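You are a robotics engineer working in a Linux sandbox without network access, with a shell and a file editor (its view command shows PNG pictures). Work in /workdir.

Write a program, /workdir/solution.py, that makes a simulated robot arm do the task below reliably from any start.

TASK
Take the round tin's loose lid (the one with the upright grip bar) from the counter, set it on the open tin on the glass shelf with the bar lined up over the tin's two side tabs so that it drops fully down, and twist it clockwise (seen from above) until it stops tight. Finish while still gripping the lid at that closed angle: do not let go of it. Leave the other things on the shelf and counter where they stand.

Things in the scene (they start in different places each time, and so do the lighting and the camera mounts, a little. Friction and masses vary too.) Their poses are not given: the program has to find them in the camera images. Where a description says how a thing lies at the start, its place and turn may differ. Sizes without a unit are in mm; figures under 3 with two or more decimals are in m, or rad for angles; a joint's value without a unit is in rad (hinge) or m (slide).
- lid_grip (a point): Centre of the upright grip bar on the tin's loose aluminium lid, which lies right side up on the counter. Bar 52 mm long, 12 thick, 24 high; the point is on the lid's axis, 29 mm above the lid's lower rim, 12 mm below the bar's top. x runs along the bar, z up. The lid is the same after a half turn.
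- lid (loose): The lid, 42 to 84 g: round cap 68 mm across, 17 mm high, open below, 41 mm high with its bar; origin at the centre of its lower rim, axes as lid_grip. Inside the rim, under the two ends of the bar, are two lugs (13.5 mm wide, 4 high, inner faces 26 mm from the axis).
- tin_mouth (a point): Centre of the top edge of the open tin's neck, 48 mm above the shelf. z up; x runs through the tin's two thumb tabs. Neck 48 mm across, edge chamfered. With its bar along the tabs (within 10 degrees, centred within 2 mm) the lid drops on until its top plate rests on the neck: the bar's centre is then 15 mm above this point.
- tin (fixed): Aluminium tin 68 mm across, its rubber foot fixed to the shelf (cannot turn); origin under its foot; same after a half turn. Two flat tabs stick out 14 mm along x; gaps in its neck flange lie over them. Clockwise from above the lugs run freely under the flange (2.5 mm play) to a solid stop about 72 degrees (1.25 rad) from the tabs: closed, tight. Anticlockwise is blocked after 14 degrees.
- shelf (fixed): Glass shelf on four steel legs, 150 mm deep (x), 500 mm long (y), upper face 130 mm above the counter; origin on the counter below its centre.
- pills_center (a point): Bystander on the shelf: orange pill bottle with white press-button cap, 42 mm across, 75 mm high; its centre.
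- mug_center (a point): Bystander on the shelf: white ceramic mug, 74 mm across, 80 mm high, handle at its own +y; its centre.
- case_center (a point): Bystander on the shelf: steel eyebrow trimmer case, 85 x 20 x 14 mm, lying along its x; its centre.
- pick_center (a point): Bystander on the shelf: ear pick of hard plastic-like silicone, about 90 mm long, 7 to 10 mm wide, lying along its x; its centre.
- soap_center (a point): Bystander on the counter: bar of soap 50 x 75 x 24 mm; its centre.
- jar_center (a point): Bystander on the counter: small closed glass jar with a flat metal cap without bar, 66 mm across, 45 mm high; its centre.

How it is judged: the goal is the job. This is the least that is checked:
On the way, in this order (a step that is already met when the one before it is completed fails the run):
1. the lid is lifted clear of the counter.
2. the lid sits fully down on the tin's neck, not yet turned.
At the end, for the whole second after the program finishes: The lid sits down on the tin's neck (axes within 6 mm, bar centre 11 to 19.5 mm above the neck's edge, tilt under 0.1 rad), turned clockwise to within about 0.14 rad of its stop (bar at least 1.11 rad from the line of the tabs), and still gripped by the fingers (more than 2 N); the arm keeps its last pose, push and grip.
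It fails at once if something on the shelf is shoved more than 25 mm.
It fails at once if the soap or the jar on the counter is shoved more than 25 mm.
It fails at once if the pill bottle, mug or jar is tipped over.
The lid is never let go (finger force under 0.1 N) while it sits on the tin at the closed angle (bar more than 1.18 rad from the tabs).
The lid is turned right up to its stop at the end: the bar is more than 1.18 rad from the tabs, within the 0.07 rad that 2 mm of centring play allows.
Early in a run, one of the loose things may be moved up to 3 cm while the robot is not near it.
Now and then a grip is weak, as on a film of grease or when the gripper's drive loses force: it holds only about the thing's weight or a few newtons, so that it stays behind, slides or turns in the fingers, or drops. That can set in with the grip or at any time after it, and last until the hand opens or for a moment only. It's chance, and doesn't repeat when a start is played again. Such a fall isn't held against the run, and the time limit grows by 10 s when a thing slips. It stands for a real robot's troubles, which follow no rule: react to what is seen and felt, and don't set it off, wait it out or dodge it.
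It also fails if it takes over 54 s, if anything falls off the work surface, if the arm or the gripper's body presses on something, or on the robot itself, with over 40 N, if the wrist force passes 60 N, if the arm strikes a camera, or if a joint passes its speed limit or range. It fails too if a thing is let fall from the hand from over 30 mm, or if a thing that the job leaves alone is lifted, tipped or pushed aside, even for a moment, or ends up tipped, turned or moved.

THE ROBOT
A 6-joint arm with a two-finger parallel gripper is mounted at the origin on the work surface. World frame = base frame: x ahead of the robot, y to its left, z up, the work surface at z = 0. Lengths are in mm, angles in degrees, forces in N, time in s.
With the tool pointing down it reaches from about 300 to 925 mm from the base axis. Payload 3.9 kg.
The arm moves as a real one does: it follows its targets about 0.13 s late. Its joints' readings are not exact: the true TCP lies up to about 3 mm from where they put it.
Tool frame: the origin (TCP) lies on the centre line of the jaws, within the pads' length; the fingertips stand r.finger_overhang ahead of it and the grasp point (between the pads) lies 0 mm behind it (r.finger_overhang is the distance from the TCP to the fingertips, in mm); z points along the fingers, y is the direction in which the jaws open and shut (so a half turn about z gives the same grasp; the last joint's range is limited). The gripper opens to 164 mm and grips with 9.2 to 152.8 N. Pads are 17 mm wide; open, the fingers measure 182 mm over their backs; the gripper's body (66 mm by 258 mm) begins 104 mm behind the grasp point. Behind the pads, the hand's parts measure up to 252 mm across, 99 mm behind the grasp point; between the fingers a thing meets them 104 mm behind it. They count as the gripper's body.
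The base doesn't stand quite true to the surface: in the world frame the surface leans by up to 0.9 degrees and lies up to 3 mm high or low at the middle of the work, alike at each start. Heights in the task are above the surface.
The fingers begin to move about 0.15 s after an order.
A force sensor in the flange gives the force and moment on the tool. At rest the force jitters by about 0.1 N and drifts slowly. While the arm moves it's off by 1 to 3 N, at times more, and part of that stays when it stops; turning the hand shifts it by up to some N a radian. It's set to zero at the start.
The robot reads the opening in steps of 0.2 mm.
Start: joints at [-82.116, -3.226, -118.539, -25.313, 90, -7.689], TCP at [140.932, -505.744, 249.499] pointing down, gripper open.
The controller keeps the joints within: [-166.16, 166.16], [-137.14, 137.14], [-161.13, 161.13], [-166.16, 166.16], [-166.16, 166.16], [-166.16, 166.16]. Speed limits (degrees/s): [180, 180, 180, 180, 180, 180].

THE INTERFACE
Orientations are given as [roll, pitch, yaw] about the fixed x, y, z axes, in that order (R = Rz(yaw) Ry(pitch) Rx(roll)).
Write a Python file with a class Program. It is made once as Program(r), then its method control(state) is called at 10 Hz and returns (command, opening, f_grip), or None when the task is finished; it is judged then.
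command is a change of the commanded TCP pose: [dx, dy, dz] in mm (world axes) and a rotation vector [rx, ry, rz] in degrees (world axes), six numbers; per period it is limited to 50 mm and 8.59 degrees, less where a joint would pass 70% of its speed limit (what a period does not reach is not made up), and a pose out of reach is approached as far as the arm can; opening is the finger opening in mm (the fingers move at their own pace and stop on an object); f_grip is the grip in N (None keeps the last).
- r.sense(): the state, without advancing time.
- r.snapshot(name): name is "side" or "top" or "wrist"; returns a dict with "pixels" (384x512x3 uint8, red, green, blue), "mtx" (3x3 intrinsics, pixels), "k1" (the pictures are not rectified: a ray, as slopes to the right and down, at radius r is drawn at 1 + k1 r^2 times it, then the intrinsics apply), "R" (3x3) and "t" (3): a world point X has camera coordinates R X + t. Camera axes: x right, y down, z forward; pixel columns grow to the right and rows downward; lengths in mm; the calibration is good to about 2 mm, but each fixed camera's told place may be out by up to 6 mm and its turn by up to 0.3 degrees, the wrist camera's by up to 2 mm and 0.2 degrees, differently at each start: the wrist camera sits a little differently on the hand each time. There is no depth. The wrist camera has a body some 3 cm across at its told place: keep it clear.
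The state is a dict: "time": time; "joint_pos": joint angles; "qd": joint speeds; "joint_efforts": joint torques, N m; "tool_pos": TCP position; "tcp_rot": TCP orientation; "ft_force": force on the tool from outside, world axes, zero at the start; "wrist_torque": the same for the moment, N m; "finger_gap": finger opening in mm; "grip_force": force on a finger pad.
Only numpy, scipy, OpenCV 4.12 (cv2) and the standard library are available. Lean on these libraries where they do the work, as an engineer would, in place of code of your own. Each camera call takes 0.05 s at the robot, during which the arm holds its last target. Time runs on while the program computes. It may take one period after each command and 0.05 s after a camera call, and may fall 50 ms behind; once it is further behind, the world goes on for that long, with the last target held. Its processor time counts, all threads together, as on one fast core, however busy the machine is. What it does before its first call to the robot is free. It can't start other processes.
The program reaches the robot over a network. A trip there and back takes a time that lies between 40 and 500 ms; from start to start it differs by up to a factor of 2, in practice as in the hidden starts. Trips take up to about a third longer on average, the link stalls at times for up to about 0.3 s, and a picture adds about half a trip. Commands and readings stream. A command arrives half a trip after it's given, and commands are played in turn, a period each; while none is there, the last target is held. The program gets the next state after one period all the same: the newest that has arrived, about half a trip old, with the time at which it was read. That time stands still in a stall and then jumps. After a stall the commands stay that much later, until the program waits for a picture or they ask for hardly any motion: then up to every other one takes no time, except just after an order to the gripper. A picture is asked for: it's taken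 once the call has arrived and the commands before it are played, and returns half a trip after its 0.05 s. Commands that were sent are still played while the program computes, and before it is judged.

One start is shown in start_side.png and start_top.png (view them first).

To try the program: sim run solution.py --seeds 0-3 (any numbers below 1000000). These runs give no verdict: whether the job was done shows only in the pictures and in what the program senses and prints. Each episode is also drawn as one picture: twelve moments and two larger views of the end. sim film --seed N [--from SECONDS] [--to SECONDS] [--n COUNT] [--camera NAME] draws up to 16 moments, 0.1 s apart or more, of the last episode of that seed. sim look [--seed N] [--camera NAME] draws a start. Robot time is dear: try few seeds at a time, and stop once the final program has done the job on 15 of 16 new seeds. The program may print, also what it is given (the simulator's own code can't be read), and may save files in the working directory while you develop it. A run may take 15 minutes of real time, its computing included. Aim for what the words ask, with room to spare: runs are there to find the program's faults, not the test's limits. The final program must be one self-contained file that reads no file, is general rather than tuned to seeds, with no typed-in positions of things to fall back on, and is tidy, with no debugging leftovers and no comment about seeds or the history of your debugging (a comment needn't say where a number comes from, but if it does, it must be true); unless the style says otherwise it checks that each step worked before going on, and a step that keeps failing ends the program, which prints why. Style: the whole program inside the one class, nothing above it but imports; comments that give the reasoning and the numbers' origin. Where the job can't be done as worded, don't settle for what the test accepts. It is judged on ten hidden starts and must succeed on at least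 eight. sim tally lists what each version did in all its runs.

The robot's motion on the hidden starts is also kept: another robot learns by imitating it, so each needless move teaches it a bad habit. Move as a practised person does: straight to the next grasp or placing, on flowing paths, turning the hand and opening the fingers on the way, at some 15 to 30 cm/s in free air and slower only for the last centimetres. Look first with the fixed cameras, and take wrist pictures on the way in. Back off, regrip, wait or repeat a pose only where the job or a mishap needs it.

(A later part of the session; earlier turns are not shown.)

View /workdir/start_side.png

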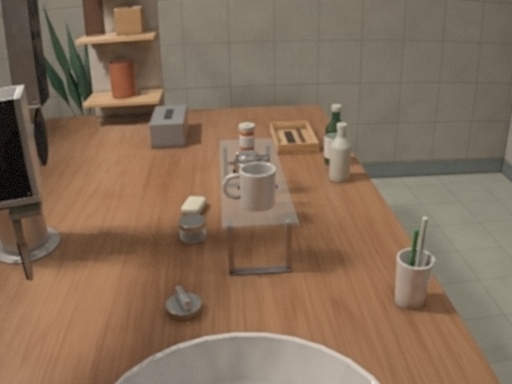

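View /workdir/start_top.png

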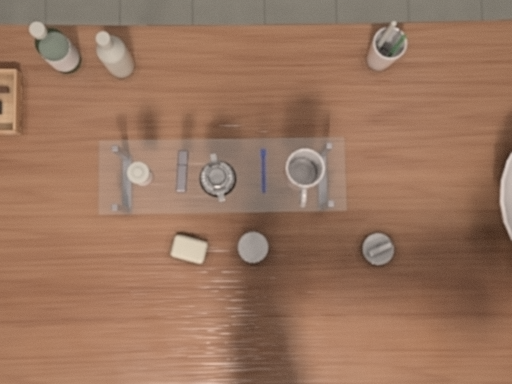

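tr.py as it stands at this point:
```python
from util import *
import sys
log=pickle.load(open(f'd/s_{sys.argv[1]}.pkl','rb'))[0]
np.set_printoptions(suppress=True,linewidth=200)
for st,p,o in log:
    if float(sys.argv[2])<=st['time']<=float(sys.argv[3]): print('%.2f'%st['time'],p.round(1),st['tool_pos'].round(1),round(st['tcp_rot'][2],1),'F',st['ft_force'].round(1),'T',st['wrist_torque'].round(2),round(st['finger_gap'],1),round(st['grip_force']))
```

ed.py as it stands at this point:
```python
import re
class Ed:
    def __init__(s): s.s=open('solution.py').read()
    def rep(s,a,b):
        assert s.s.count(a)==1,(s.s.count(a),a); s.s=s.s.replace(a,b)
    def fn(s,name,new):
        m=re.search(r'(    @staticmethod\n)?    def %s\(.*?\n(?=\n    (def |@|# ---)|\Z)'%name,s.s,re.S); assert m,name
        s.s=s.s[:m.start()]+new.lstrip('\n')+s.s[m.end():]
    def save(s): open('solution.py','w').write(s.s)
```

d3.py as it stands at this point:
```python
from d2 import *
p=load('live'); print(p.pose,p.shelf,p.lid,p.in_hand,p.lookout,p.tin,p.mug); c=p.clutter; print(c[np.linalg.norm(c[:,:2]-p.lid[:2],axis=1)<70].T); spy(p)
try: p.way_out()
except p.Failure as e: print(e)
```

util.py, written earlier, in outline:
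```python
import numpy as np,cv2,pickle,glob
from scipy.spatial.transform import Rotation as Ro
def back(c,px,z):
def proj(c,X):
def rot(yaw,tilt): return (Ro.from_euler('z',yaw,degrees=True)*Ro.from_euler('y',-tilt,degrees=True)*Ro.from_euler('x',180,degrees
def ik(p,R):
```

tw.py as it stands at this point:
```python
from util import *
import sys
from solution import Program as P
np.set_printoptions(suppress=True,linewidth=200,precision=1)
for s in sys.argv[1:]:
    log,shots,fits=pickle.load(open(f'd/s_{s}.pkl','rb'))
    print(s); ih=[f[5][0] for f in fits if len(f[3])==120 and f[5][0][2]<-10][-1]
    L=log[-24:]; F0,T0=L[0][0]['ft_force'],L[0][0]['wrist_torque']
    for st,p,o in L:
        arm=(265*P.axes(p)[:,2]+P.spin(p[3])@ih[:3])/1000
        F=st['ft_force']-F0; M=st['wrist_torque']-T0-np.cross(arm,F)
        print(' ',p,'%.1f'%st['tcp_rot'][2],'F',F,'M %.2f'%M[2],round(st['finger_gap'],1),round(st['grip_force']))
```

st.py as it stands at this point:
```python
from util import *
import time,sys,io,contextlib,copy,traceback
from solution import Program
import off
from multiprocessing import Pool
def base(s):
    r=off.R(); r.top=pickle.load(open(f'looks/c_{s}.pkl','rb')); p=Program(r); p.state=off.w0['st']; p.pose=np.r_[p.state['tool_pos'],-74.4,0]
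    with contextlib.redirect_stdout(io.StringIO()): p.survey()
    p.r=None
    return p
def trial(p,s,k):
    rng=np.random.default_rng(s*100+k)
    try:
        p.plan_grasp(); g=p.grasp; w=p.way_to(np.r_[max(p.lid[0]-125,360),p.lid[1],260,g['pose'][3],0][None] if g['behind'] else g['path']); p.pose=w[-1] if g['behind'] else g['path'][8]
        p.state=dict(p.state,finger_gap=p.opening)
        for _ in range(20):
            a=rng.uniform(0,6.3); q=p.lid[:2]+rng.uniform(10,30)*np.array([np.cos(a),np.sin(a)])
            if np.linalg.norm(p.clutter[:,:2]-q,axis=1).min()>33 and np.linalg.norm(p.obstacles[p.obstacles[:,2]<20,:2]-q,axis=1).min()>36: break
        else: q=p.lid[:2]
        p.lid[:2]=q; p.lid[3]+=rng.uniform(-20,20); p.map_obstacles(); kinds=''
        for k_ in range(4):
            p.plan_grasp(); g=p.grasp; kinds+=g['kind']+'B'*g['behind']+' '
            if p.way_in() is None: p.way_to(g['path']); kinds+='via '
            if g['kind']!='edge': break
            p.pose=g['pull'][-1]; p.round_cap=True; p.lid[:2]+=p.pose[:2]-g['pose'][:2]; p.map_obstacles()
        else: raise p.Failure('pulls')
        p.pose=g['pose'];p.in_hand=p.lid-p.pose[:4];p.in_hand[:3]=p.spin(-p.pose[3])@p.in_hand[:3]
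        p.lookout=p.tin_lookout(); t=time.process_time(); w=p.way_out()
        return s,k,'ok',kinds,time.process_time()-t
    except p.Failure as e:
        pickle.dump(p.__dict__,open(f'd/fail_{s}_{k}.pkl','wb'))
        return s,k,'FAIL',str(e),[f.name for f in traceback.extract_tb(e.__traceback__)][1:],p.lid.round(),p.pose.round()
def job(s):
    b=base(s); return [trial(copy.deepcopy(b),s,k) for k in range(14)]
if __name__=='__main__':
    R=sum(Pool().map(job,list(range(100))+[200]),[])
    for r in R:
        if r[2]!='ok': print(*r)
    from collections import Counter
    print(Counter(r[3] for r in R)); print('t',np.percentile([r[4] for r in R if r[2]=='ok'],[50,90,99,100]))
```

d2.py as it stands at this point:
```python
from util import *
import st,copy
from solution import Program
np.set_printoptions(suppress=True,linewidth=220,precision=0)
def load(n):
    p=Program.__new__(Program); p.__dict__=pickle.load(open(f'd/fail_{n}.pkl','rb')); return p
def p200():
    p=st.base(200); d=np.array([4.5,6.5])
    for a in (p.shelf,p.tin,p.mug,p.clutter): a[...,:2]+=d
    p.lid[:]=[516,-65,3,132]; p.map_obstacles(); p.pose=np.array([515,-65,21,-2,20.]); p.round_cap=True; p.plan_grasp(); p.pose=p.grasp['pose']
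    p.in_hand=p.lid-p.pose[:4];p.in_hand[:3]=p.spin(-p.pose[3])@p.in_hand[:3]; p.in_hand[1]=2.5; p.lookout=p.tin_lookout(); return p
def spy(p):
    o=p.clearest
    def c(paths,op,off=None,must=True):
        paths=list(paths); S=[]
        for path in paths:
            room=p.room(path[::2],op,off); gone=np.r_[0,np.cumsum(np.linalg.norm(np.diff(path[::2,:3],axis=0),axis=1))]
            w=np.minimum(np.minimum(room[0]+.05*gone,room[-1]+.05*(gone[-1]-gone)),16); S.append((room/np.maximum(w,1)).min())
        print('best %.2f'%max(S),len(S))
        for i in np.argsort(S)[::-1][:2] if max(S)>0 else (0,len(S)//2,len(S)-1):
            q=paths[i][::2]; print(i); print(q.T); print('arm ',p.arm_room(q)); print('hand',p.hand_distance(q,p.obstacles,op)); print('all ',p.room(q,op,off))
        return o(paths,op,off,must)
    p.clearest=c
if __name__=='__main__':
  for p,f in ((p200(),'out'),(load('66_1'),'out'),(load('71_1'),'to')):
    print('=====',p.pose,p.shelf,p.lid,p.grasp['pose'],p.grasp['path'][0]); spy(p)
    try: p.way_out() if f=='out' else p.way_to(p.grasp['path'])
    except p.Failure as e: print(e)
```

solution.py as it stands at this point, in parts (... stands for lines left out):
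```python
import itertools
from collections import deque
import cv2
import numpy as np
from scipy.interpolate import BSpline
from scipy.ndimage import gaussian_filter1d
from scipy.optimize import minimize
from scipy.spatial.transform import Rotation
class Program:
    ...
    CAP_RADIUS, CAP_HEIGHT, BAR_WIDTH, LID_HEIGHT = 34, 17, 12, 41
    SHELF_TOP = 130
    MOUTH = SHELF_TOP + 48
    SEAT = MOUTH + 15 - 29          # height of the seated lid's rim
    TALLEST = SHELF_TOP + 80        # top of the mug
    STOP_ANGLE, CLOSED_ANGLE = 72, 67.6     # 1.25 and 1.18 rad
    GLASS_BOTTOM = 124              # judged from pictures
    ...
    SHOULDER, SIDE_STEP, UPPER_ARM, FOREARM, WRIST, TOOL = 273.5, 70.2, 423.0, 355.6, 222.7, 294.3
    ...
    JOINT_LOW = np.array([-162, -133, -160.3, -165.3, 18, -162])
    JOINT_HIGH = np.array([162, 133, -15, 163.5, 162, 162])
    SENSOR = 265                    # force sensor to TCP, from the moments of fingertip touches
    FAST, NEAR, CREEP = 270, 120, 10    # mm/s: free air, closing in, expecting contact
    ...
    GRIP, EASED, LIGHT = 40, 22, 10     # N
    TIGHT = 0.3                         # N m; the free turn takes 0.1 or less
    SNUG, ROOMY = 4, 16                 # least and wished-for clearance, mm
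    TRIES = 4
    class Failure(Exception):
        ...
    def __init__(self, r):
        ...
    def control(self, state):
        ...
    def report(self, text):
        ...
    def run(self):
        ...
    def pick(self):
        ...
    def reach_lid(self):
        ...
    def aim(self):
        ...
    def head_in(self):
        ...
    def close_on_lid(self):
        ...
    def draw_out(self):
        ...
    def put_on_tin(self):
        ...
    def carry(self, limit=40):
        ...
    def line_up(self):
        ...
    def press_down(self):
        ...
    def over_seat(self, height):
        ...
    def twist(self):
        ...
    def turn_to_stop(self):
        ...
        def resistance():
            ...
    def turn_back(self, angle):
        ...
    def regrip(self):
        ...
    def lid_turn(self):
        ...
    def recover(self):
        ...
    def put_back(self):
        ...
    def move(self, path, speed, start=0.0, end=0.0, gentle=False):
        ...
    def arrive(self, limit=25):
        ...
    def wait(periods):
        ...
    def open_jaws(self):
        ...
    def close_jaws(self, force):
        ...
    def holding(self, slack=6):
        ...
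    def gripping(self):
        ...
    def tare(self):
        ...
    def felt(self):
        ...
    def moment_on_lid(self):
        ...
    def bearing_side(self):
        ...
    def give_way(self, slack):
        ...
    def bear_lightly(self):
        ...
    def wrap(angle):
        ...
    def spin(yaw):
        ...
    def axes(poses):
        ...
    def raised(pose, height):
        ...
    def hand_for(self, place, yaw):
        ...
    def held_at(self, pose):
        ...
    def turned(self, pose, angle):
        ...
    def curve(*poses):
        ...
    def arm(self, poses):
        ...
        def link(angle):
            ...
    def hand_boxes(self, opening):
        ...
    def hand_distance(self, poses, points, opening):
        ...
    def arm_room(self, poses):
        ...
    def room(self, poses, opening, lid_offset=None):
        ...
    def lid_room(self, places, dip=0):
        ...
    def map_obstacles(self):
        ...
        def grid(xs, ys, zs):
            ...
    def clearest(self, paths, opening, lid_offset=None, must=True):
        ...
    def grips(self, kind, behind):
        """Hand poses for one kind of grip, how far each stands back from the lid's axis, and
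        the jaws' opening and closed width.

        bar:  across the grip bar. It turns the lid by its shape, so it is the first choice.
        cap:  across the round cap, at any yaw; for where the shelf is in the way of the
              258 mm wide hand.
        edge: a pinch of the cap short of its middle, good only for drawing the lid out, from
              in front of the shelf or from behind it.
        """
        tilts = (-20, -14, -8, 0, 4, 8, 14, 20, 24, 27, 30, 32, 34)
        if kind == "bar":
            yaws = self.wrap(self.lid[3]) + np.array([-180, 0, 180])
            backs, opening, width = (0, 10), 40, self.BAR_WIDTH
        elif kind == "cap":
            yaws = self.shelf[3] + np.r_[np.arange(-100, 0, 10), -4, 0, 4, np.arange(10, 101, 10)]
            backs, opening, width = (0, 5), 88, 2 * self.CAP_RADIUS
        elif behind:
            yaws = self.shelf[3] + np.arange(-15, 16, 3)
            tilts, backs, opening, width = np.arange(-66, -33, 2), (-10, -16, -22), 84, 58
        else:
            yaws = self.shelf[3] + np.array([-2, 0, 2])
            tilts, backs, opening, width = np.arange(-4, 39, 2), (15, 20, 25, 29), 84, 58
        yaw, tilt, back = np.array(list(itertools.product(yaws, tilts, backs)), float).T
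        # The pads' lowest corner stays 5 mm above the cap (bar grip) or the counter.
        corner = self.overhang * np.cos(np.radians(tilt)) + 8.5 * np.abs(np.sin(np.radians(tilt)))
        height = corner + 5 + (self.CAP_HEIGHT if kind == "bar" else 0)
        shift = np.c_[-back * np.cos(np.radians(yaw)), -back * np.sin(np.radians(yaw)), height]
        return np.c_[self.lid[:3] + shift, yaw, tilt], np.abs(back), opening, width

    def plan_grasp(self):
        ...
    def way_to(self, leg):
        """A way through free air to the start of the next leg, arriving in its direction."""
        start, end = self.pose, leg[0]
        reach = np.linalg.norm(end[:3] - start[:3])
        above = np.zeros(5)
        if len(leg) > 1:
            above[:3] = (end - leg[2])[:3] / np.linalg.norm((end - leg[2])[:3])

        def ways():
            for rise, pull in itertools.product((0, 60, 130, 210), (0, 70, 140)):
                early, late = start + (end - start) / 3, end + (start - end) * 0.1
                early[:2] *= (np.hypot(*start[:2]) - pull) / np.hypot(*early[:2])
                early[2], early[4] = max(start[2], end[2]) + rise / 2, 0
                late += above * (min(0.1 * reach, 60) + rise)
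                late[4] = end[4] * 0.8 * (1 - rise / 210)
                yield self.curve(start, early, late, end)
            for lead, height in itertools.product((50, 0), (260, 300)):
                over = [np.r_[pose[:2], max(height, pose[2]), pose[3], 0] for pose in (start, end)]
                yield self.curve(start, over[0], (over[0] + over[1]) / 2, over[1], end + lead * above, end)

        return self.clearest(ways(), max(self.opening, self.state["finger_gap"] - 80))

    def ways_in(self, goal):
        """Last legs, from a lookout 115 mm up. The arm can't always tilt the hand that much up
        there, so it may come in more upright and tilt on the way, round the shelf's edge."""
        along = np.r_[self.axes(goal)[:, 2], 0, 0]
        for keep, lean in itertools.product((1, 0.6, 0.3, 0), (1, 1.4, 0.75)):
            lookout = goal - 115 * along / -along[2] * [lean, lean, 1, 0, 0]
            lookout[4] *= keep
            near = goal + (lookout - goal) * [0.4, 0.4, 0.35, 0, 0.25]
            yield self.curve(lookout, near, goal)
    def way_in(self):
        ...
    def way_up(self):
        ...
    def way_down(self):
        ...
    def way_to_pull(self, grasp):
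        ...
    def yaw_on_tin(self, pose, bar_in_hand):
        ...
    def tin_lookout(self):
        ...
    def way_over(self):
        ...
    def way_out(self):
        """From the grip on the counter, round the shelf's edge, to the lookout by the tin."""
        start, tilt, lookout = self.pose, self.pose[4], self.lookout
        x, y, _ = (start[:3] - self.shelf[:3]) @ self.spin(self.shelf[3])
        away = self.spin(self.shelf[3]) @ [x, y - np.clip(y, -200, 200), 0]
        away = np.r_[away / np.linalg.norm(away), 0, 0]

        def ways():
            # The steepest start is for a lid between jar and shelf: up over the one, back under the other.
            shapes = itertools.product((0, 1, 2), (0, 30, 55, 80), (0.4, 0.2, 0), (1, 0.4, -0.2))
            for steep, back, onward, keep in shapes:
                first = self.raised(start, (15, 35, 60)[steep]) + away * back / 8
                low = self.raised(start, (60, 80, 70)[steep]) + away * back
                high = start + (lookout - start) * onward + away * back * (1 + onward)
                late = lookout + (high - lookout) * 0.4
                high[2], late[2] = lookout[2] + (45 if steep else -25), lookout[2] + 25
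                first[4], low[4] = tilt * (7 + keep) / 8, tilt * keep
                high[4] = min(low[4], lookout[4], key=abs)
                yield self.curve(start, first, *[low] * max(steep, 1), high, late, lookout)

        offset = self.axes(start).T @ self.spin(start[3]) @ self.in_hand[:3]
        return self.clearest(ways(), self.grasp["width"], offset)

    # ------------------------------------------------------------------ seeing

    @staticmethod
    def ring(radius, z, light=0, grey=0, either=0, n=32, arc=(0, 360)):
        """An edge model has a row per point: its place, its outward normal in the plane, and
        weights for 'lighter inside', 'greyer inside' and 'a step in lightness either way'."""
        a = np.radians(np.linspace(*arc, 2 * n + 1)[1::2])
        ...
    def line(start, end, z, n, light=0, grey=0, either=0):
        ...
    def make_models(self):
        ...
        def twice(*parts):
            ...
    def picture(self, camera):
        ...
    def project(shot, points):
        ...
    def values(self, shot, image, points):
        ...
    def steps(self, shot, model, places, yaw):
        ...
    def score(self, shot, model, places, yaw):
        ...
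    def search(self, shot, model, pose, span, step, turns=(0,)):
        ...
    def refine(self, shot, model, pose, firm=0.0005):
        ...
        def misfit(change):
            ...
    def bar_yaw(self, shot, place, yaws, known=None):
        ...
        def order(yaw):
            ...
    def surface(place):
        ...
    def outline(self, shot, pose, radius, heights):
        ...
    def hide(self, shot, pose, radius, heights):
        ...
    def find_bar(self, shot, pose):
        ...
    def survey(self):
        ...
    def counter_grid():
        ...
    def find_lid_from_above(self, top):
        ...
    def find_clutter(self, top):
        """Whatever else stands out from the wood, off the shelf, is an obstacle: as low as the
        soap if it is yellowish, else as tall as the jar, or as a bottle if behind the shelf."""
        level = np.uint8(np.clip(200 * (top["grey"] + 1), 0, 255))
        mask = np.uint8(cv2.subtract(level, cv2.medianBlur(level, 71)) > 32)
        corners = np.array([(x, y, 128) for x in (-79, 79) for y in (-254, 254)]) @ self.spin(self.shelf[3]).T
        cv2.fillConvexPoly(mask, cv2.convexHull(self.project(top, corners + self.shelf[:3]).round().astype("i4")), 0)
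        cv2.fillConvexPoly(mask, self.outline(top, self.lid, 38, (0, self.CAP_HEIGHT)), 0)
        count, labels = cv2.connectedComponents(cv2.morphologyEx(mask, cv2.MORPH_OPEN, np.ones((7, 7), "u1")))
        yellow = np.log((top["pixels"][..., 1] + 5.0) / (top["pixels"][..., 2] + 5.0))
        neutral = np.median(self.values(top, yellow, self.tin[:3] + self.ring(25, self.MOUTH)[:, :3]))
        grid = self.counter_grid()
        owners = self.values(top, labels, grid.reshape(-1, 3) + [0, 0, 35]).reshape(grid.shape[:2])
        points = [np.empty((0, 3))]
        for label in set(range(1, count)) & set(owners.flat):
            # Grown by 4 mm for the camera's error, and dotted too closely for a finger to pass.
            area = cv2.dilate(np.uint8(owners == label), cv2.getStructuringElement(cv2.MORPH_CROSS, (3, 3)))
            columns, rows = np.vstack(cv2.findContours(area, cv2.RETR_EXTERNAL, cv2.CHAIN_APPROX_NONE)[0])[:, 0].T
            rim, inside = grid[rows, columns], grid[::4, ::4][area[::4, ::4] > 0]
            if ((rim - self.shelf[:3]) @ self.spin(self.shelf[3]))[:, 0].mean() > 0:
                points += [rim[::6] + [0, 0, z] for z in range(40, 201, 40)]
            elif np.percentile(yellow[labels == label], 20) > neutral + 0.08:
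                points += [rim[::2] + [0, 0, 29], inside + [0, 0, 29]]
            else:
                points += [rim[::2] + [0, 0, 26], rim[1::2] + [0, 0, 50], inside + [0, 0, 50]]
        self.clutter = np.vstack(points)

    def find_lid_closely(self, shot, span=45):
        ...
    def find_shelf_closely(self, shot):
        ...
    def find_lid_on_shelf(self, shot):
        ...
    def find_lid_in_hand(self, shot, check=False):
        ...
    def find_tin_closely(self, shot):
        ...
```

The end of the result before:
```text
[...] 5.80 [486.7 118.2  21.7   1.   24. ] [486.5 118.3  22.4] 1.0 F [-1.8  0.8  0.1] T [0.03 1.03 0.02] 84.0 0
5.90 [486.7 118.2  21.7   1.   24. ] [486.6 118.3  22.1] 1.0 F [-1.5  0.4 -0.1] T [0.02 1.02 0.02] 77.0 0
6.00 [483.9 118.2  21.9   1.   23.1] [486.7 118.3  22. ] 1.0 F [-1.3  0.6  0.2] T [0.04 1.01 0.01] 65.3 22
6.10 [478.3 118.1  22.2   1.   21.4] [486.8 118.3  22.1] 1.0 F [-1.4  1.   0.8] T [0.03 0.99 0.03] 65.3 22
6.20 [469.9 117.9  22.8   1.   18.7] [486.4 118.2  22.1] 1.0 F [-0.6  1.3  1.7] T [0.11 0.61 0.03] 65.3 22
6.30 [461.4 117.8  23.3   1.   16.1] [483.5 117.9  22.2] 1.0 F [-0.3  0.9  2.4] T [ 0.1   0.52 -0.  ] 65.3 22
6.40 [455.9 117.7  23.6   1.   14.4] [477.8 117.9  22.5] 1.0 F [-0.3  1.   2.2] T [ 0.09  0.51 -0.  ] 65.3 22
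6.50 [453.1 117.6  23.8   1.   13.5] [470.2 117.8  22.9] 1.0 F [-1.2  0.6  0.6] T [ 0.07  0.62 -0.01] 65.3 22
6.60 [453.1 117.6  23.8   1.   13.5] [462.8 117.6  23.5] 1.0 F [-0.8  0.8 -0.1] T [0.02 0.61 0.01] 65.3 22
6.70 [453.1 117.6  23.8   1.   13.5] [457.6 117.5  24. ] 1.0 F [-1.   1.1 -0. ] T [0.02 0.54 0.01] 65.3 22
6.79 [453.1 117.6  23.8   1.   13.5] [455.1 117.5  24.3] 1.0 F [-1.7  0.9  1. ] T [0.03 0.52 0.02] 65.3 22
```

```bash
cd /workdir && python3 tr.py 209 19.6 21 | cut -c1-150; python3 - <<'E'
import pickle
for s in (209,210):
    sh=pickle.load(open(f'd/s_{s}.pkl','rb'))[1][0]; pickle.dump({k:sh[k] for k in ('pixels','R','t','mtx','k1')},open(f'looks/c_{s}.pkl','wb'))
from ed import Ed
e=Ed()
e.rep("(15, 20, 25, 29), 84, 58","(15, 20, 24), 84, 58")
i=e.s.index("        def ways():\n            # The steepest"); j=e.s.index("        offset = self.axes(start).T")
e.s=e.s[:i]+'''        def ways():
            # The last two starts are for a lid between jar and shelf: straight up until it is
            # over the one, and only then back from under the other.
            starts = (15, 60), (35, 80), (62, 70), (74, 76)
            shapes = itertools.product(starts, (0, 30, 55, 80), (0.4, 0.2, 0), (1, 0.4, -0.2))
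            for (rise, height), back, onward, keep in shapes:
                square = rise > 50
                first = self.raised(start, rise) + away * back / 8 * (not square)
                low = self.raised(start, height) + away * back
                high = start + (lookout - start) * onward + away * back * (1 + onward)
                late = lookout + (high - lookout) * 0.4
                high[2], late[2] = lookout[2] + (45 if rise > 15 else -25), lookout[2] + 25
                first[4], low[4] = tilt * (7 + keep) / 8, tilt * keep
                high[4] = min(low[4], lookout[4], key=abs)
                opening_moves = (first, first, low, low) if square else (first, low)
                yield self.curve(start, *opening_moves, high, late, lookout)

'''.replace('opening_moves','escape')+e.s[j:]
e.save()
E
python3 d3.py | grep -E "^best|no clear"; python3 d2.py 2>/dev/null | grep -E "^best|no clear"
sed -i 's/+\[200\]/+[200,209,210]*1/; s/p.lookout=p.tin_lookout(); t=/p.in_hand[:2]+=rng.normal(0,1.5,2); p.lookout=p.tin_lookout(); t=/; s/for k in range(14)\]/for k in range(14 if s<200 else 80)]/' st.py; OMP_NUM_THREADS=1 OPENBLAS_NUM_THREADS=1 python3 st.py
```

```text
19.68 [ 563.2 -193.8  192.5   18.8    4. ] [ 563.2 -194.   195.5] 18.8 F [-2.  -3.2 -0.5] T [0.   0.15 0.06] 66.8 40
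19.77 [ 563.2 -193.8  191.5   18.8    4. ] [ 563.2 -194.   194.5] 18.8 F [-1.5 -3.2  0.1] T [-0.01  0.14  0.06] 66.8 40
19.88 [ 563.2 -193.8  190.5   18.8    4. ] [ 563.2 -194.   193.5] 18.8 F [-1.3 -3.   0. ] T [-0.    0.13  0.05] 66.8 40
19.98 [ 563.2 -193.8  189.5   18.8    4. ] [ 563.2 -194.   192.5] 18.8 F [-2.  -3.3 -0.2] T [-0.    0.14  0.05] 66.8 40
20.07 [ 563.2 -193.8  188.5   18.8    4. ] [ 563.1 -194.   191.5] 18.8 F [-2.  -3.4 -0.3] T [-0.01  0.14  0.05] 66.8 40
20.18 [ 563.2 -193.8  187.5   18.8    4. ] [ 563.2 -193.9  190.5] 18.8 F [-1.8 -3.1 -0.4] T [-0.01  0.14  0.06] 67.7 10
20.27 [ 563.2 -193.8  189.    18.8    4. ] [ 563.6 -194.2  190.1] 18.8 F [-5.  -2.   7.2] T [0.42 0.72 0.12] 67.7 10
20.50 [ 563.  -193.8  189.2   17.3    4. ] [ 564.  -194.3  189.6] 18.8 F [-13.9   2.1  20.1] T [1.9  3.15 0.32] 67.7 10
20.61 [ 562.8 -193.7  189.4   14.3    4. ] [ 564.  -194.2  189.6] 18.8 F [-11.6   1.2  19. ] T [1.56 2.56 0.29] 67.7 10
20.71 [ 562.6 -193.7  189.5    9.8    4. ] [ 563.9 -194.1  189.8] 18.1 F [-8.5 -0.3 12.1] T [0.87 1.63 0.24] 67.3 22
20.81 [ 562.3 -193.6  189.5    3.8    4. ] [ 563.7 -194.2  189.8] 16.1 F [-3.8 -1.9  8.4] T [0.29 0.52 0.12] 67.3 22
20.91 [ 562.  -193.4  189.6   -2.7    4. ] [ 563.5 -194.2  189.9] 13.2 F [-3.  -3.   6.8] T [0.08 0.25 0.11] 67.3 22
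best 1.00 144
2 10 FAIL the lid lies where the hand can't reach it ['plan_grasp'] [ 529. -235.    4.  137.] [ 408. -212.  260.    0.    0.]
28 9 FAIL there is no clear way for the arm ['way_out', 'clearest'] [497. 205.   4.  54.] [492. 205.  22.  -2.  34.]
66 1 FAIL there is no clear way for the arm ['way_out', 'clearest'] [493. -91.   4. 151.] [493. -91.  22.   2.  27.]
66 8 FAIL there is no clear way for the arm ['way_out', 'clearest'] [502. -73.   4. 149.] [497. -73.  22.   2.  27.]
66 12 FAIL there is no clear way for the arm ['way_out', 'clearest'] [503. -92.   4. 117.] [498. -93.  22.   2.  27.]
66 13 FAIL there is no clear way for the arm ['way_out', 'clearest'] [497. -71.   4. 140.] [497. -71.  22.   2.  27.]
93 2 FAIL the lid lies where the hand can't reach it ['plan_grasp'] [539.  68.   3. 168.] [462.  71. 135.  -8.  18.]
93 3 FAIL the lid lies where the hand can't reach it ['plan_grasp'] [540.  53.   3. 191.] [462.  71. 135.  -8.  18.]
93 5 FAIL the lid lies where the hand can't reach it ['plan_grasp'] [537.  59.   3. 176.] [462.  71. 135.  -8.  18.]
93 11 FAIL the lid lies where the hand can't reach it ['plan_grasp'] [550.  55.   3. 179.] [462.  71. 135.  -8.  18.]
200 23 FAIL the lid lies where the hand can't reach it ['plan_grasp'] [ 570. -129.    3.  134.] [ 482. -101.  118.   -2.   22.]
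200 36 FAIL the lid lies where the hand can't reach it ['plan_grasp'] [ 560. -133.    3.  131.] [ 482. -101.  118.   -2.   22.]
210 20 FAIL there is no clear way for the arm ['way_out', 'clearest'] [488. 105.   4.  55.] [483. 105.  22.   1.  24.]
210 24 FAIL there is no clear way for the arm ['way_out', 'clearest'] [491.  99.   4.  63.] [486.  99.  22.   1.  24.]
210 64 FAIL there is no clear way for the arm ['way_out', 'clearest'] [487.  96.   4.  77.] [482.  96.  22.   1.  24.]
Counter({'bar ': 800, 'cap ': 429, 'edgeB via cap ': 204, 'edge cap ': 115, 'edge via cap ': 57, 'cap via ': 11, 'there is no clear way for the arm': 8, "the lid lies where the hand can't reach it": 7, 'bar via ': 6, 'edgeB via edgeB cap ': 3})
t [0.02690733 0.13325027 0.39274398 0.51979827]
```

```bash
cd /workdir && cat > d3.py <<'E'
from d2 import *
import sys
for n in sys.argv[1:]:
    p=load(n); print('==',n,p.pose,p.shelf,p.lid,p.lookout,p.mug); c=p.clutter; c=c[np.linalg.norm(c[:,:2]-p.lid[:2],axis=1)<70]; print(c[c[:,0].argsort()[-3:]].tolist() if len(c) else ''); spy(p)
    try: p.way_out()
    except p.Failure as e: print(e)
E
sed -i 's/q=paths\[i\]\[::2\];/q=paths[i][::2][:22];/; s/\[::-1\]\[:2\]/[::-1][:1]/' d2.py; python3 d3.py 66_1 66_12 210_20 28_9 | cut -c1-170
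cat > d4.py <<'E'
from d2 import *
for n in ('93_2','93_11','200_23','2_10'):
    p=load(n); print('==',n,p.shelf,p.lid,p.mug, p.spin(-p.shelf[3])@(p.lid-p.shelf)[:3]); c=p.clutter; print('behind',np.unique((c[c[:,2]==200,:2]/40).round()*40,axis=0).tolist())
    for k,b in(('bar',0),('cap',0),('edge',0),('edge',1)):
        P,back,op,w=p.grips(k,b); r=p.room(P,op); a=p.arm_room(P); print(k,b,r.max(),P[r.argmax()],(r>=4).sum(),(a>0).sum(),len(P))
        if k=='edge':
            for q in P[np.argsort(-r)[:3]]:
                g=dict(kind=k,behind=b,pose=q,opening=op); u=p.way_to_pull(g); print('   ',q,None if u is None else len(u),p.clearest(p.ways_in(q),op,must=False) is not None)
E
python3 d4.py
```

```text
== 66_1 [493. -91.  22.   2.  27.] [553.  49.   3.   2.] [493. -91.   4. 151.] [478.  37. 246.  22.  27.] [544. 217.   3. 172.]
[[444.0, -70.0, 50.0], [444.0, -62.0, 50.0], [444.0, -54.0, 50.0]]
best 0.05 144
106
[[493. 493. 492. 491. 489. 485. 479. 472. 462. 453. 443. 434. 426. 420. 417. 414. 413. 413. 413. 413. 413. 414.]
 [-91. -91. -91. -91. -91. -92. -92. -92. -93. -93. -94. -94. -94. -94. -94. -94. -94. -94. -94. -94. -94. -92.]
 [ 22.  48.  66.  77.  82.  85.  86.  86.  87.  88.  89.  90.  91.  92.  93.  96. 102. 111. 125. 144. 167. 191.]
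 [  2.   2.   2.   2.   2.   2.   2.   2.   2.   2.   2.   2.   2.   2.   2.   2.   2.   2.   2.   2.   2.   3.]
 [ 27.  26.  25.  25.  24.  24.  23.  21.  20.  18.  16.  15.  13.  12.  12.  11.  11.  11.  11.  11.  11.  11.]]
arm  [10. 37. 57. 67. 67. 65. 63. 60. 57. 54. 51. 49. 47. 46. 45. 44. 44. 44. 44. 44. 44. 43.]
hand [ 9. 13.  5.  1.  1.  3.  7. 13. 21. 25. 26. 28. 28. 30. 31. 34. 40. 49. 61. 60. 64. 75.]
all  [ 9. 13.  5.  1.  1.  3.  7. 13. 13. 13. 15. 15. 15. 15. 16. 19. 25. 34. 43. 43. 43. 43.]
there is no clear way for the arm
== 66_12 [498. -93.  22.   2.  27.] [553.  49.   3.   2.] [503. -92.   4. 117.] [486.  11. 246.  56.  27.] [544. 217.   3. 172.]
[[444.0, -58.0, 26.0], [444.0, -62.0, 50.0], [444.0, -70.0, 50.0]]
best 0.17 144
70
[[498. 494. 489. 483. 477. 469. 462. 455. 448. 441. 435. 431. 427. 424. 422. 422. 422. 422. 424. 426. 429. 433.]
 [-93. -93. -93. -93. -94. -94. -95. -95. -95. -95. -96. -96. -96. -95. -95. -94. -93. -91. -88. -85. -81. -76.]
 [ 22.  32.  42.  51.  60.  69.  79.  89.  99. 110. 122. 136. 150. 165. 180. 194. 209. 222. 234. 245. 254. 261.]
 [  2.   2.   2.   2.   2.   2.   2.   2.   2.   2.   2.   2.   2.   2.   3.   3.   4.   5.   6.   8.  10.  13.]
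 [ 27.  26.  25.  24.  23.  21.  20.  18.  17.  16.  14.  13.  13.  12.  12.  12.  12.  12.  13.  14.  15.  16.]]
arm  [16. 26. 39. 54. 61. 59. 57. 55. 54. 53. 52. 51. 51. 50. 50. 49. 48. 47. 46. 44. 43. 41.]
hand [ 4.  9. 14. 18. 19. 20. 19. 26. 33. 36. 39. 42. 46. 53. 62. 67. 68. 65. 64. 64. 63. 62.]
all  [ 4.  9. 14. 13.  7.  1.  6. 11. 10. 15. 16. 21. 25. 28. 35. 45. 47. 46. 44. 42. 42. 41.]
there is no clear way for the arm
== 210_20 [483. 105.  22.   1.  24.] [556. -40.   3.   1.] [488. 105.   4.  55.] [ 503. -156.  246.  -62.   24.] [559. 131.   3. 161.]
[[428.0, 134.0, 26.0], [428.0, 114.0, 50.0], [428.0, 122.0, 50.0]]
best 0.36 144
55
[[483. 480. 477. 473. 468. 463. 458. 453. 448. 443. 439. 436. 433. 430. 429. 428. 427. 428. 429. 431. 434. 437.]
 [105. 105. 104. 104. 103. 102. 100.  98.  95.  91.  86.  80.  73.  65.  57.  48.  38.  28.  18.   7.  -5. -17.]
 [ 22.  32.  42.  51.  60.  69.  79.  88.  99. 110. 122. 136. 150. 165. 180. 194. 209. 222. 234. 245. 254. 261.]
 [  1.   1.   1.   1.   0.   0.  -0.  -1.  -1.  -2.  -3.  -5.  -6.  -8. -10. -12. -15. -17. -20. -23. -26. -29.]
 [ 24.  23.  22.  21.  20.  19.  18.  16.  15.  14.  13.  12.  11.  11.  11.  10.  11.  11.  11.  12.  13.  14.]]
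arm  [14. 24. 37. 50. 65. 64. 64. 63. 63. 62. 61. 60. 59. 58. 56. 55. 53. 52. 51. 50. 50. 51.]
hand [ 9. 12. 17. 19. 20. 20. 21. 22. 26. 28. 28. 29. 32. 39. 49. 49. 50. 45. 46. 45. 48. 49.]
all  [ 9. 12. 17. 14.  9.  4.  6. 12.  5.  9.  7. 11. 14. 17. 27. 37. 37. 37. 35. 35. 34. 36.]
there is no clear way for the arm
== 28_9 [492. 205.  22.  -2.  34.] [544.  84.   3.  -2.] [497. 205.   4.  54.] [455. -90. 246.  21.  34.] [535.  81.   3. 172.]

best 0.09 144
25
[[492. 490. 486. 482. 478. 473. 468. 463. 458. 453. 449. 446. 444. 442. 441. 440. 441. 441. 443. 445. 447. 449.]
 [205. 206. 206. 206. 206. 207. 207. 207. 207. 207. 208. 208. 207. 206. 205. 202. 198. 192. 185. 175. 162. 147.]
 [ 22.  27.  32.  38.  44.  51.  58.  66.  75.  84.  94. 105. 116. 128. 140. 152. 164. 176. 188. 200. 211. 221.]
 [ -2.  -2.  -3.  -2.  -3.  -3.  -2.  -2.  -3.  -2.  -2.  -2.  -2.  -2.  -2.  -2.  -2.  -1.  -1.   0.   1.   2.]
 [ 34.  33.  32.  30.  29.  27.  25.  23.  21.  20.  18.  17.  16.  15.  15.  15.  15.  15.  16.  17.  19.  20.]]
arm  [10. 17. 24. 32. 42. 52. 64. 78. 95. 96. 97. 98. 98. 99. 98. 96. 94. 90. 85. 78. 69. 59.]
hand [13. 14. 15. 14. 13. 17. 16. 20. 19. 21. 22. 24. 23. 22. 22. 24. 31. 39. 35. 33. 24. 17.]
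all  [10. 14. 15. 14. 13. 17. 16. 20. 19. 12.  1.  4.  2.  1.  3.  3.  3. 14. 17. 13. 12.  7.]
there is no clear way for the arm
== 93_2 [570. -54.   3.  -2.] [539.  68.   3. 168.] [573. 114.   3. 193.] [-35. 121.   0.]
behind [[800.0, -320.0], [800.0, -280.0], [840.0, -360.0], [840.0, -320.0], [840.0, -280.0], [840.0, 280.0], [840.0, 320.0], [840.0, 440.0], [880.0, -360.0], [880.0, -320.0], [880.0, -280.0], [880.0, 280.0], [880.0, 320.0], [880.0, 400.0], [880.0, 440.0], [920.0, -440.0], [920.0, -240.0], [920.0, -200.0], [920.0, -160.0], [920.0, -120.0], [920.0, -80.0], [920.0, -40.0], [920.0, 0.0], [920.0, 40.0], [920.0, 80.0], [920.0, 120.0], [920.0, 160.0], [920.0, 200.0]]
bar 0 0.0 [ 539.   68.   39. -192.  -20.] 0 26 78
cap 0 0.0 [ 539.   68.   22. -102.  -20.] 0 581 598
edge 0 3.5109825134277344 [515.  69.  22.  -2.  28.] 0 154 198
    [515.  69.  22.  -2.  28.] 27 True
    [519.  69.  22.  -2.  28.] None True
    [515.  69.  22.  -2.  26.] None True
edge 1 15.629386901855469 [555.  65.  21. -11. -66.] 37 561 561
    [555.  65.  21. -11. -66.] 14 False
    [561.  64.  21. -11. -64.] 12 False
    [561.  63.  21. -14. -66.] 10 False
== 93_11 [570. -54.   3.  -2.] [550.  55.   3. 179.] [573. 114.   3. 193.] [-24. 109.   0.]
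behind [[800.0, -320.0], [800.0, -280.0], [840.0, -360.0], [840.0, -320.0], [840.0, -280.0], [840.0, 280.0], [840.0, 320.0], [840.0, 440.0], [880.0, -360.0], [880.0, -320.0], [880.0, -280.0], [880.0, 280.0], [880.0, 320.0], [880.0, 400.0], [880.0, 440.0], [920.0, -440.0], [920.0, -240.0], [920.0, -200.0], [920.0, -160.0], [920.0, -120.0], [920.0, -80.0], [920.0, -40.0], [920.0, 0.0], [920.0, 40.0], [920.0, 80.0], [920.0, 120.0], [920.0, 160.0], [920.0, 200.0]]
bar 0 0.0 [ 550.   55.   39. -181.  -20.] 0 23 78
cap 0 0.0 [ 550.   55.   22. -102.  -20.] 0 583 598
edge 0 0.0 [535.  56.  20.  -4.  -4.] 0 156 198
    [535.  56.  20.  -4.  -4.] None False
    [530.  57.  20.  -4.  -4.] None False
    [526.  57.  20.  -4.  -4.] None False
edge 1 14.254125595092773 [560.  54.  21.  -8. -64.] 81 561 561
    [560.  54.  21.  -8. -64.] 14 False
    [559.  53.  21. -11. -64.] 9 False
    [559.  53.  21. -14. -66.] None False
== 200_23 [603.  21.   2.  -2.] [ 570. -129.    3.  134.] [606.  21.   2. 163.] [ -27. -151.    1.]
behind [[800.0, -320.0], [800.0, -280.0], [800.0, 240.0], [800.0, 280.0], [800.0, 320.0], [800.0, 360.0], [800.0, 400.0], [800.0, 440.0], [840.0, -360.0], [840.0, -320.0], [840.0, -280.0], [840.0, 280.0], [840.0, 320.0], [840.0, 360.0], [840.0, 400.0], [840.0, 440.0], [880.0, -360.0], [880.0, -320.0], [880.0, -280.0], [880.0, 280.0], [880.0, 320.0], [880.0, 440.0]]
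bar 0 0.0 [ 570. -129.   38. -226.  -20.] 0 47 78
cap 0 0.0 [ 570. -129.   21. -102.  -20.] 0 598 598
edge 0 1.73321533203125 [ 546. -128.   22.   -2.   32.] 0 181 198
    [ 546. -128.   22.   -2.   32.] None True
    [ 546. -128.   22.   -2.   34.] None True
    [ 546. -128.   22.   -2.   30.] None True
edge 1 6.421396255493164 [ 580. -127.   21.   10.  -64.] 19 540 561
    [ 580. -127.   21.   10.  -64.] None False
    [ 580. -127.   20.   10.  -66.] None False
    [ 580. -127.   20.   13.  -66.] None False
== 2_10 [ 547. -159.    3.   -3.] [ 529. -235.    4.  137.] [ 550. -150.    3.  177.] [-14. -77.   0.]
behind [[800.0, -320.0], [800.0, -280.0], [800.0, 280.0], [800.0, 400.0], [840.0, -360.0], [840.0, -280.0], [840.0, 240.0], [840.0, 280.0], [840.0, 320.0], [840.0, 360.0], [840.0, 400.0], [840.0, 440.0], [880.0, -360.0], [880.0, -320.0], [880.0, -280.0], [880.0, 240.0], [880.0, 400.0], [880.0, 440.0]]
bar 0 0.0 [ 529. -235.   39. -223.  -20.] 0 26 78
cap 0 0.0 [ 529. -235.   22. -103.  -20.] 0 597 598
edge 0 2.5245742797851562 [ 505. -234.   23.   -3.   38.] 0 197 198
    [ 505. -234.   23.   -3.   38.] None True
    [ 514. -234.   20.   -5.   -4.] None False
    [ 505. -233.   20.   -5.   -4.] None False
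edge 1 23.357559204101562 [ 539. -234.   21.    6.  -66.] 78 558 561
    [ 539. -234.   21.    6.  -66.] 54 False
    [ 545. -234.   21.    3.  -64.] 54 False
    [ 545. -234.   21.    3.  -66.] 54 False
```

```bash
cd /workdir && cat > so.py <<'E'
from util import *
import st,off,io,contextlib
from solution import Program
out=[]
for s in list(range(100))+[200,209,210]:
    p=st.base(s); r=off.R(); r.top=pickle.load(open(f'looks/c_{s}.pkl','rb')); p.r=r; top=p.picture('top'); self=p
    level = np.uint8(np.clip(200 * (top["grey"] + 1), 0, 255))
    mask = np.uint8(cv2.subtract(level, cv2.medianBlur(level, 71)) > 32)
    corners = np.array([(x, y, 128) for x in (-79, 79) for y in (-254, 254)]) @ self.spin(self.shelf[3]).T
    cv2.fillConvexPoly(mask, cv2.convexHull(self.project(top, corners + self.shelf[:3]).round().astype("i4")), 0)
    cv2.fillConvexPoly(mask, self.outline(top, self.lid, 38, (0, self.CAP_HEIGHT)), 0)
    count, labels = cv2.connectedComponents(cv2.morphologyEx(mask, cv2.MORPH_OPEN, np.ones((7, 7), "u1")))
    yellow = np.log((top["pixels"][..., 1] + 5.0) / (top["pixels"][..., 2] + 5.0))
    neutral = np.median(self.values(top, yellow, self.tin[:3] + self.ring(25, self.MOUTH)[:, :3]))
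    grid = self.counter_grid(); owners = self.values(top, labels, grid.reshape(-1, 3) + [0, 0, 35]).reshape(grid.shape[:2]); L=[]
    for l in set(range(1, count)) & set(owners.flat):
        q=grid[owners==l]
        if q[:,0].mean()>p.shelf[0]: continue
        a,b=sorted(cv2.minAreaRect(q[:,:2].astype('f4'))[1]); y=yellow[labels==l]
        L.append((round(a),round(b),len(q)*16,round(np.percentile(y,20)-neutral,2),round(np.median(y)-neutral,2),round(np.percentile(y,80)-neutral,2)))
    print(s,*[' '.join(map(str,l))+' |' for l in sorted(L)])
E
OMP_NUM_THREADS=1 python3 so.py
```

```text
0 52 76 3600 0.07 0.07 0.08 | 64 68 3760 -0.0 -0.0 0.01 |
1 51 74 3632 0.06 0.06 0.06 | 64 64 3712 -0.0 -0.0 0.01 |
2 49 77 3712 0.07 0.08 0.08 | 64 64 3776 -0.01 -0.01 0.01 |
3 52 74 3584 0.07 0.08 0.08 | 64 64 3648 -0.0 -0.0 0.01 |
4 50 74 3504 0.09 0.1 0.1 | 60 64 3600 -0.0 0.0 0.02 |
5 49 73 3584 0.07 0.07 0.08 | 65 65 3680 -0.01 -0.01 -0.0 |
6 50 72 3632 0.07 0.07 0.08 | 60 64 3696 -0.01 -0.0 0.02 |
7 50 75 3568 0.08 0.08 0.09 | 60 60 3408 -0.0 0.0 0.01 |
8 51 75 3616 0.07 0.07 0.08 | 64 68 3840 0.0 0.0 0.02 |
9 48 72 3712 0.06 0.07 0.07 | 64 64 3648 -0.01 -0.0 0.01 |
10 50 75 3536 0.08 0.09 0.09 | 68 68 3984 -0.01 -0.01 0.01 |
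11 53 74 3856 0.07 0.07 0.08 | 64 68 3968 -0.0 0.0 0.03 |
12 52 72 3904 0.06 0.07 0.07 | 64 64 3776 -0.01 -0.01 0.0 |
13 49 74 3600 0.07 0.07 0.07 | 60 64 3632 -0.01 -0.0 0.01 |
14 48 76 3648 0.09 0.1 0.1 | 64 64 3744 0.0 0.0 0.03 |
15 52 72 3648 0.07 0.08 0.08 | 60 64 3584 -0.01 -0.01 0.01 |
16 52 79 3952 0.08 0.09 0.09 | 64 68 3984 -0.01 -0.0 0.02 |
17 49 72 3504 0.08 0.08 0.08 | 60 64 3536 -0.0 -0.0 0.02 |
18 51 73 3632 0.08 0.09 0.09 | 60 64 3504 -0.0 -0.0 0.02 |
19 49 73 3392 0.09 0.09 0.1 | 64 64 3712 0.0 0.0 0.03 |
20 49 73 3520 0.06 0.06 0.06 | 60 64 3696 -0.0 -0.0 0.01 |
21 48 68 3664 0.07 0.07 0.08 | 60 64 3520 -0.0 0.0 0.02 |
22 53 74 3712 0.08 0.09 0.09 | 64 64 3856 0.0 0.0 0.02 |
23 49 73 3536 0.09 0.1 0.11 | 64 64 3776 0.0 0.0 0.01 |
24 50 75 3728 0.09 0.1 0.11 | 60 64 3712 0.0 0.0 0.02 |
25 49 75 3520 0.08 0.09 0.09 | 64 64 3808 -0.0 0.0 0.01 |
26 51 75 3616 0.07 0.08 0.08 | 64 64 3696 -0.0 0.0 0.02 |
27 53 77 3760 0.1 0.1 0.11 | 64 64 3696 0.0 0.0 0.03 |
28 52 76 3872 0.08 0.08 0.09 | 68 68 4000 -0.0 0.0 0.02 |
29 51 78 3952 0.08 0.09 0.09 | 64 64 3776 -0.0 -0.0 0.02 |
30 50 75 3728 0.08 0.08 0.09 | 64 64 3680 -0.01 -0.01 0.02 |
31 51 76 3728 0.09 0.1 0.1 | 64 64 3776 -0.0 0.0 0.02 |
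32 52 78 3792 0.1 0.1 0.11 | 64 64 3664 -0.0 -0.0 0.01 |
33 52 74 3680 0.1 0.1 0.11 | 64 64 3744 -0.0 -0.0 0.02 |
34 48 72 3536 0.08 0.08 0.09 | 64 64 3792 -0.0 -0.0 0.02 |
35 49 75 3472 0.11 0.11 0.12 | 64 64 3712 0.0 0.01 0.03 |
36 53 75 3744 0.1 0.11 0.12 | 64 64 3712 -0.0 0.0 0.02 |
37 48 72 3664 0.09 0.09 0.1 | 64 64 3776 -0.0 0.0 0.02 |
38 51 76 3744 0.08 0.08 0.09 | 60 64 3696 -0.0 0.0 0.02 |
39 52 76 3680 0.11 0.11 0.12 | 64 64 3824 -0.0 0.0 0.02 |
40 50 72 3536 0.08 0.09 0.09 | 64 68 3792 -0.0 -0.0 0.01 |
41 52 76 4000 0.09 0.09 0.1 | 64 68 3904 0.0 0.0 0.02 |
42 52 76 3856 0.07 0.07 0.08 | 65 68 3968 -0.0 -0.0 0.01 |
43 51 73 3552 0.08 0.09 0.09 | 60 68 3760 0.0 0.0 0.02 |
44 51 76 3648 0.08 0.08 0.09 | 64 68 3824 -0.0 0.0 0.03 |
45 51 77 3712 0.07 0.07 0.07 | 64 64 3776 -0.01 -0.0 0.01 |
46 51 75 3584 0.06 0.06 0.07 | 64 64 3776 -0.0 0.0 0.02 |
47 51 76 3792 0.09 0.09 0.1 | 60 60 3552 0.0 0.0 0.02 |
48 51 78 3888 0.08 0.09 0.09 | 64 64 3760 -0.01 -0.0 0.02 |
49 50 75 3616 0.08 0.08 0.09 | 64 64 3664 0.0 0.01 0.03 |
50 48 72 3744 0.06 0.06 0.07 | 64 68 3872 -0.0 0.0 0.02 |
51 49 77 3712 0.08 0.08 0.09 | 64 64 3776 -0.01 -0.0 0.01 |
52 53 78 4000 0.1 0.1 0.11 | 64 68 3904 -0.0 -0.0 0.02 |
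53 48 72 3520 0.07 0.07 0.08 | 64 64 3856 -0.0 0.0 0.02 |
54 52 75 3744 0.08 0.08 0.09 | 68 68 4000 -0.0 -0.0 0.03 |
55 48 72 3696 0.1 0.1 0.1 | 60 64 3616 -0.0 -0.0 0.01 |
56 48 72 3744 0.08 0.08 0.09 | 64 64 3712 -0.0 0.0 0.02 |
57 52 72 3744 0.08 0.08 0.09 | 64 68 3904 -0.0 -0.0 0.02 |
58 48 72 3456 0.07 0.07 0.08 | 64 64 3584 -0.01 -0.0 0.01 |
59 52 75 3792 0.07 0.07 0.08 | 68 68 4016 -0.01 -0.01 0.02 |
60 50 77 3728 0.08 0.08 0.09 | 60 64 3616 -0.0 0.0 0.01 |
61 53 76 3760 0.1 0.1 0.1 | 64 64 3776 -0.01 -0.0 0.03 |
62 52 76 3872 0.06 0.07 0.07 | 64 64 3856 -0.0 -0.0 0.02 |
63 48 74 3328 0.09 0.1 0.1 | 64 64 3712 -0.0 0.0 0.02 |
64 52 72 3712 0.07 0.08 0.08 | 64 68 3776 -0.0 0.0 0.02 |
65 52 76 3824 0.08 0.08 0.09 | 64 64 3760 -0.0 0.0 0.03 |
66 52 76 3968 0.07 0.07 0.09 | 64 68 3952 -0.0 -0.0 0.01 |
67 50 71 3424 0.11 0.11 0.11 | 60 64 3712 0.0 0.0 0.02 |
68 50 73 3536 0.07 0.07 0.08 | 64 64 3712 -0.01 -0.0 0.01 |
69 52 75 3696 0.06 0.06 0.07 | 60 68 3792 -0.01 -0.0 0.02 |
70 51 77 3792 0.09 0.09 0.1 | 64 68 3840 -0.0 -0.0 0.02 |
71 48 64 3216 0.07 0.07 0.08 | 60 68 3648 -0.02 -0.02 -0.01 |
72 50 75 3648 0.09 0.1 0.1 | 64 68 3856 -0.0 0.0 0.03 |
73 51 75 3600 0.08 0.09 0.09 | 60 64 3568 -0.0 0.0 0.02 |
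74 52 74 3600 0.06 0.06 0.07 | 64 64 3776 0.01 0.01 0.03 |
75 52 77 3872 0.11 0.11 0.12 | 64 68 3840 0.0 0.0 0.03 |
76 53 76 3808 0.08 0.09 0.09 | 64 64 3856 -0.0 0.0 0.02 |
77 52 75 3648 0.08 0.09 0.09 | 64 68 3728 -0.0 0.0 0.01 |
78 52 76 3712 0.11 0.11 0.12 | 64 64 3792 -0.01 0.0 0.03 |
79 51 74 3568 0.07 0.08 0.08 | 60 64 3648 0.01 0.01 0.03 |
80 48 76 3952 0.09 0.1 0.1 | 64 64 3696 -0.0 0.0 0.02 |
81 52 72 3680 0.1 0.1 0.11 | 60 64 3584 -0.0 0.0 0.02 |
82 51 73 3632 0.06 0.06 0.06 | 56 68 3536 -0.0 0.0 0.01 |
83 52 75 3696 0.09 0.09 0.1 | 64 64 3792 -0.0 -0.0 0.02 |
84 50 75 3696 0.07 0.07 0.08 | 64 64 3744 -0.0 -0.0 0.01 |
85 48 76 3872 0.09 0.09 0.1 | 64 64 3808 -0.0 0.0 0.02 |
86 52 73 3632 0.09 0.1 0.1 | 64 68 3824 -0.0 0.0 0.02 |
87 52 76 3776 0.11 0.11 0.12 | 64 64 3840 0.0 0.0 0.02 |
88 53 75 3808 0.1 0.1 0.11 | 64 64 3824 0.0 0.0 0.03 |
89 50 78 3920 0.08 0.08 0.09 | 64 68 3856 -0.0 -0.0 0.02 |
90 53 77 3872 0.09 0.09 0.1 | 64 68 3792 -0.0 -0.0 0.02 |
91 48 72 3632 0.07 0.07 0.07 | 64 64 3696 -0.0 -0.0 0.01 |
92 50 78 3728 0.07 0.07 0.08 | 64 64 3728 -0.0 0.0 0.01 |
93 52 72 3776 0.07 0.07 0.08 | 60 64 3664 -0.01 -0.0 0.01 |
94 44 72 3552 0.08 0.08 0.09 | 64 64 3728 -0.01 -0.0 0.0 |
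95 52 72 3920 0.09 0.09 0.1 | 68 68 4080 0.0 0.0 0.03 |
96 44 72 3056 0.07 0.08 0.08 | 64 64 3536 -0.0 0.0 0.01 |
97 48 72 3696 0.07 0.08 0.09 | 65 65 3760 -0.01 -0.0 0.02 |
98 53 76 3904 0.07 0.08 0.08 | 64 68 3968 -0.0 -0.0 0.01 |
99 49 75 3632 0.07 0.07 0.08 | 64 64 3744 -0.01 -0.0 0.01 |
200 48 76 3760 0.09 0.09 0.1 | 64 64 3824 -0.01 -0.0 0.02 |
209 53 76 3984 0.08 0.09 0.09 | 64 68 3824 -0.01 -0.0 0.01 |
210 50 75 3568 0.07 0.07 0.08 | 64 64 3808 -0.0 0.0 0.01 |
```

```bash
cd /workdir && python3 - <<'E'
from ed import Ed
e=Ed()
e.rep("> neutral + 0.08:","> neutral + 0.035:")
e.rep('''            # The last two starts are for a lid between jar and shelf: straight up until it is
            # over the one, and only then back from under the other.
            starts = (15, 60), (35, 80), (62, 70), (74, 76)
''','''            # A start is how far the lid rises, the share of the way back that it makes meanwhile,
            # and the height at which it makes the rest. The last ones turn square corners, for a
            # lid between jar and shelf: up until it is over the one, then back from under the other.
            starts = (15, 0.12, 60), (35, 0.12, 80), (52, 0.25, 70), (66, 0, 72)
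''')
e.rep("for (rise, height), back, onward, keep in shapes:\n                square = rise > 50\n","for (rise, early, height), back, onward, keep in shapes:\n")
e.rep("away * back / 8 * (not square)","away * back * early")
e.rep("if square else","if rise > 50 else")
e.save()
E
python3 d3.py live | grep -E "^best|no clear"; rm d/fail_[0-9]*; OMP_NUM_THREADS=1 OPENBLAS_NUM_THREADS=1 python3 st.py; awk 'length>120{print FILENAME": "FNR": "length}' solution.py
```

```text
best 1.00 144
2 10 FAIL the lid lies where the hand can't reach it ['plan_grasp'] [ 529. -235.    4.  137.] [ 408. -212.  260.    0.    0.]
28 9 FAIL there is no clear way for the arm ['way_out', 'clearest'] [497. 205.   4.  54.] [492. 205.  22.  -2.  34.]
93 2 FAIL the lid lies where the hand can't reach it ['plan_grasp'] [539.  68.   3. 168.] [462.  71. 135.  -8.  18.]
93 3 FAIL the lid lies where the hand can't reach it ['plan_grasp'] [540.  53.   3. 191.] [462.  71. 135.  -8.  18.]
93 5 FAIL the lid lies where the hand can't reach it ['plan_grasp'] [537.  59.   3. 176.] [462.  71. 135.  -8.  18.]
93 11 FAIL the lid lies where the hand can't reach it ['plan_grasp'] [550.  55.   3. 179.] [462.  71. 135.  -8.  18.]
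200 23 FAIL the lid lies where the hand can't reach it ['plan_grasp'] [ 570. -129.    3.  134.] [ 482. -101.  118.   -2.   22.]
200 36 FAIL the lid lies where the hand can't reach it ['plan_grasp'] [ 560. -133.    3.  131.] [ 482. -101.  118.   -2.   22.]
Counter({'bar ': 799, 'cap ': 433, 'edgeB via cap ': 203, 'edge cap ': 115, 'edge via cap ': 59, 'cap via ': 14, "the lid lies where the hand can't reach it": 7, 'bar via ': 6, 'edgeB via edgeB cap ': 3, 'there is no clear way for the arm': 1})
t [0.02476496 0.11975031 0.34048072 0.515162  ]
```

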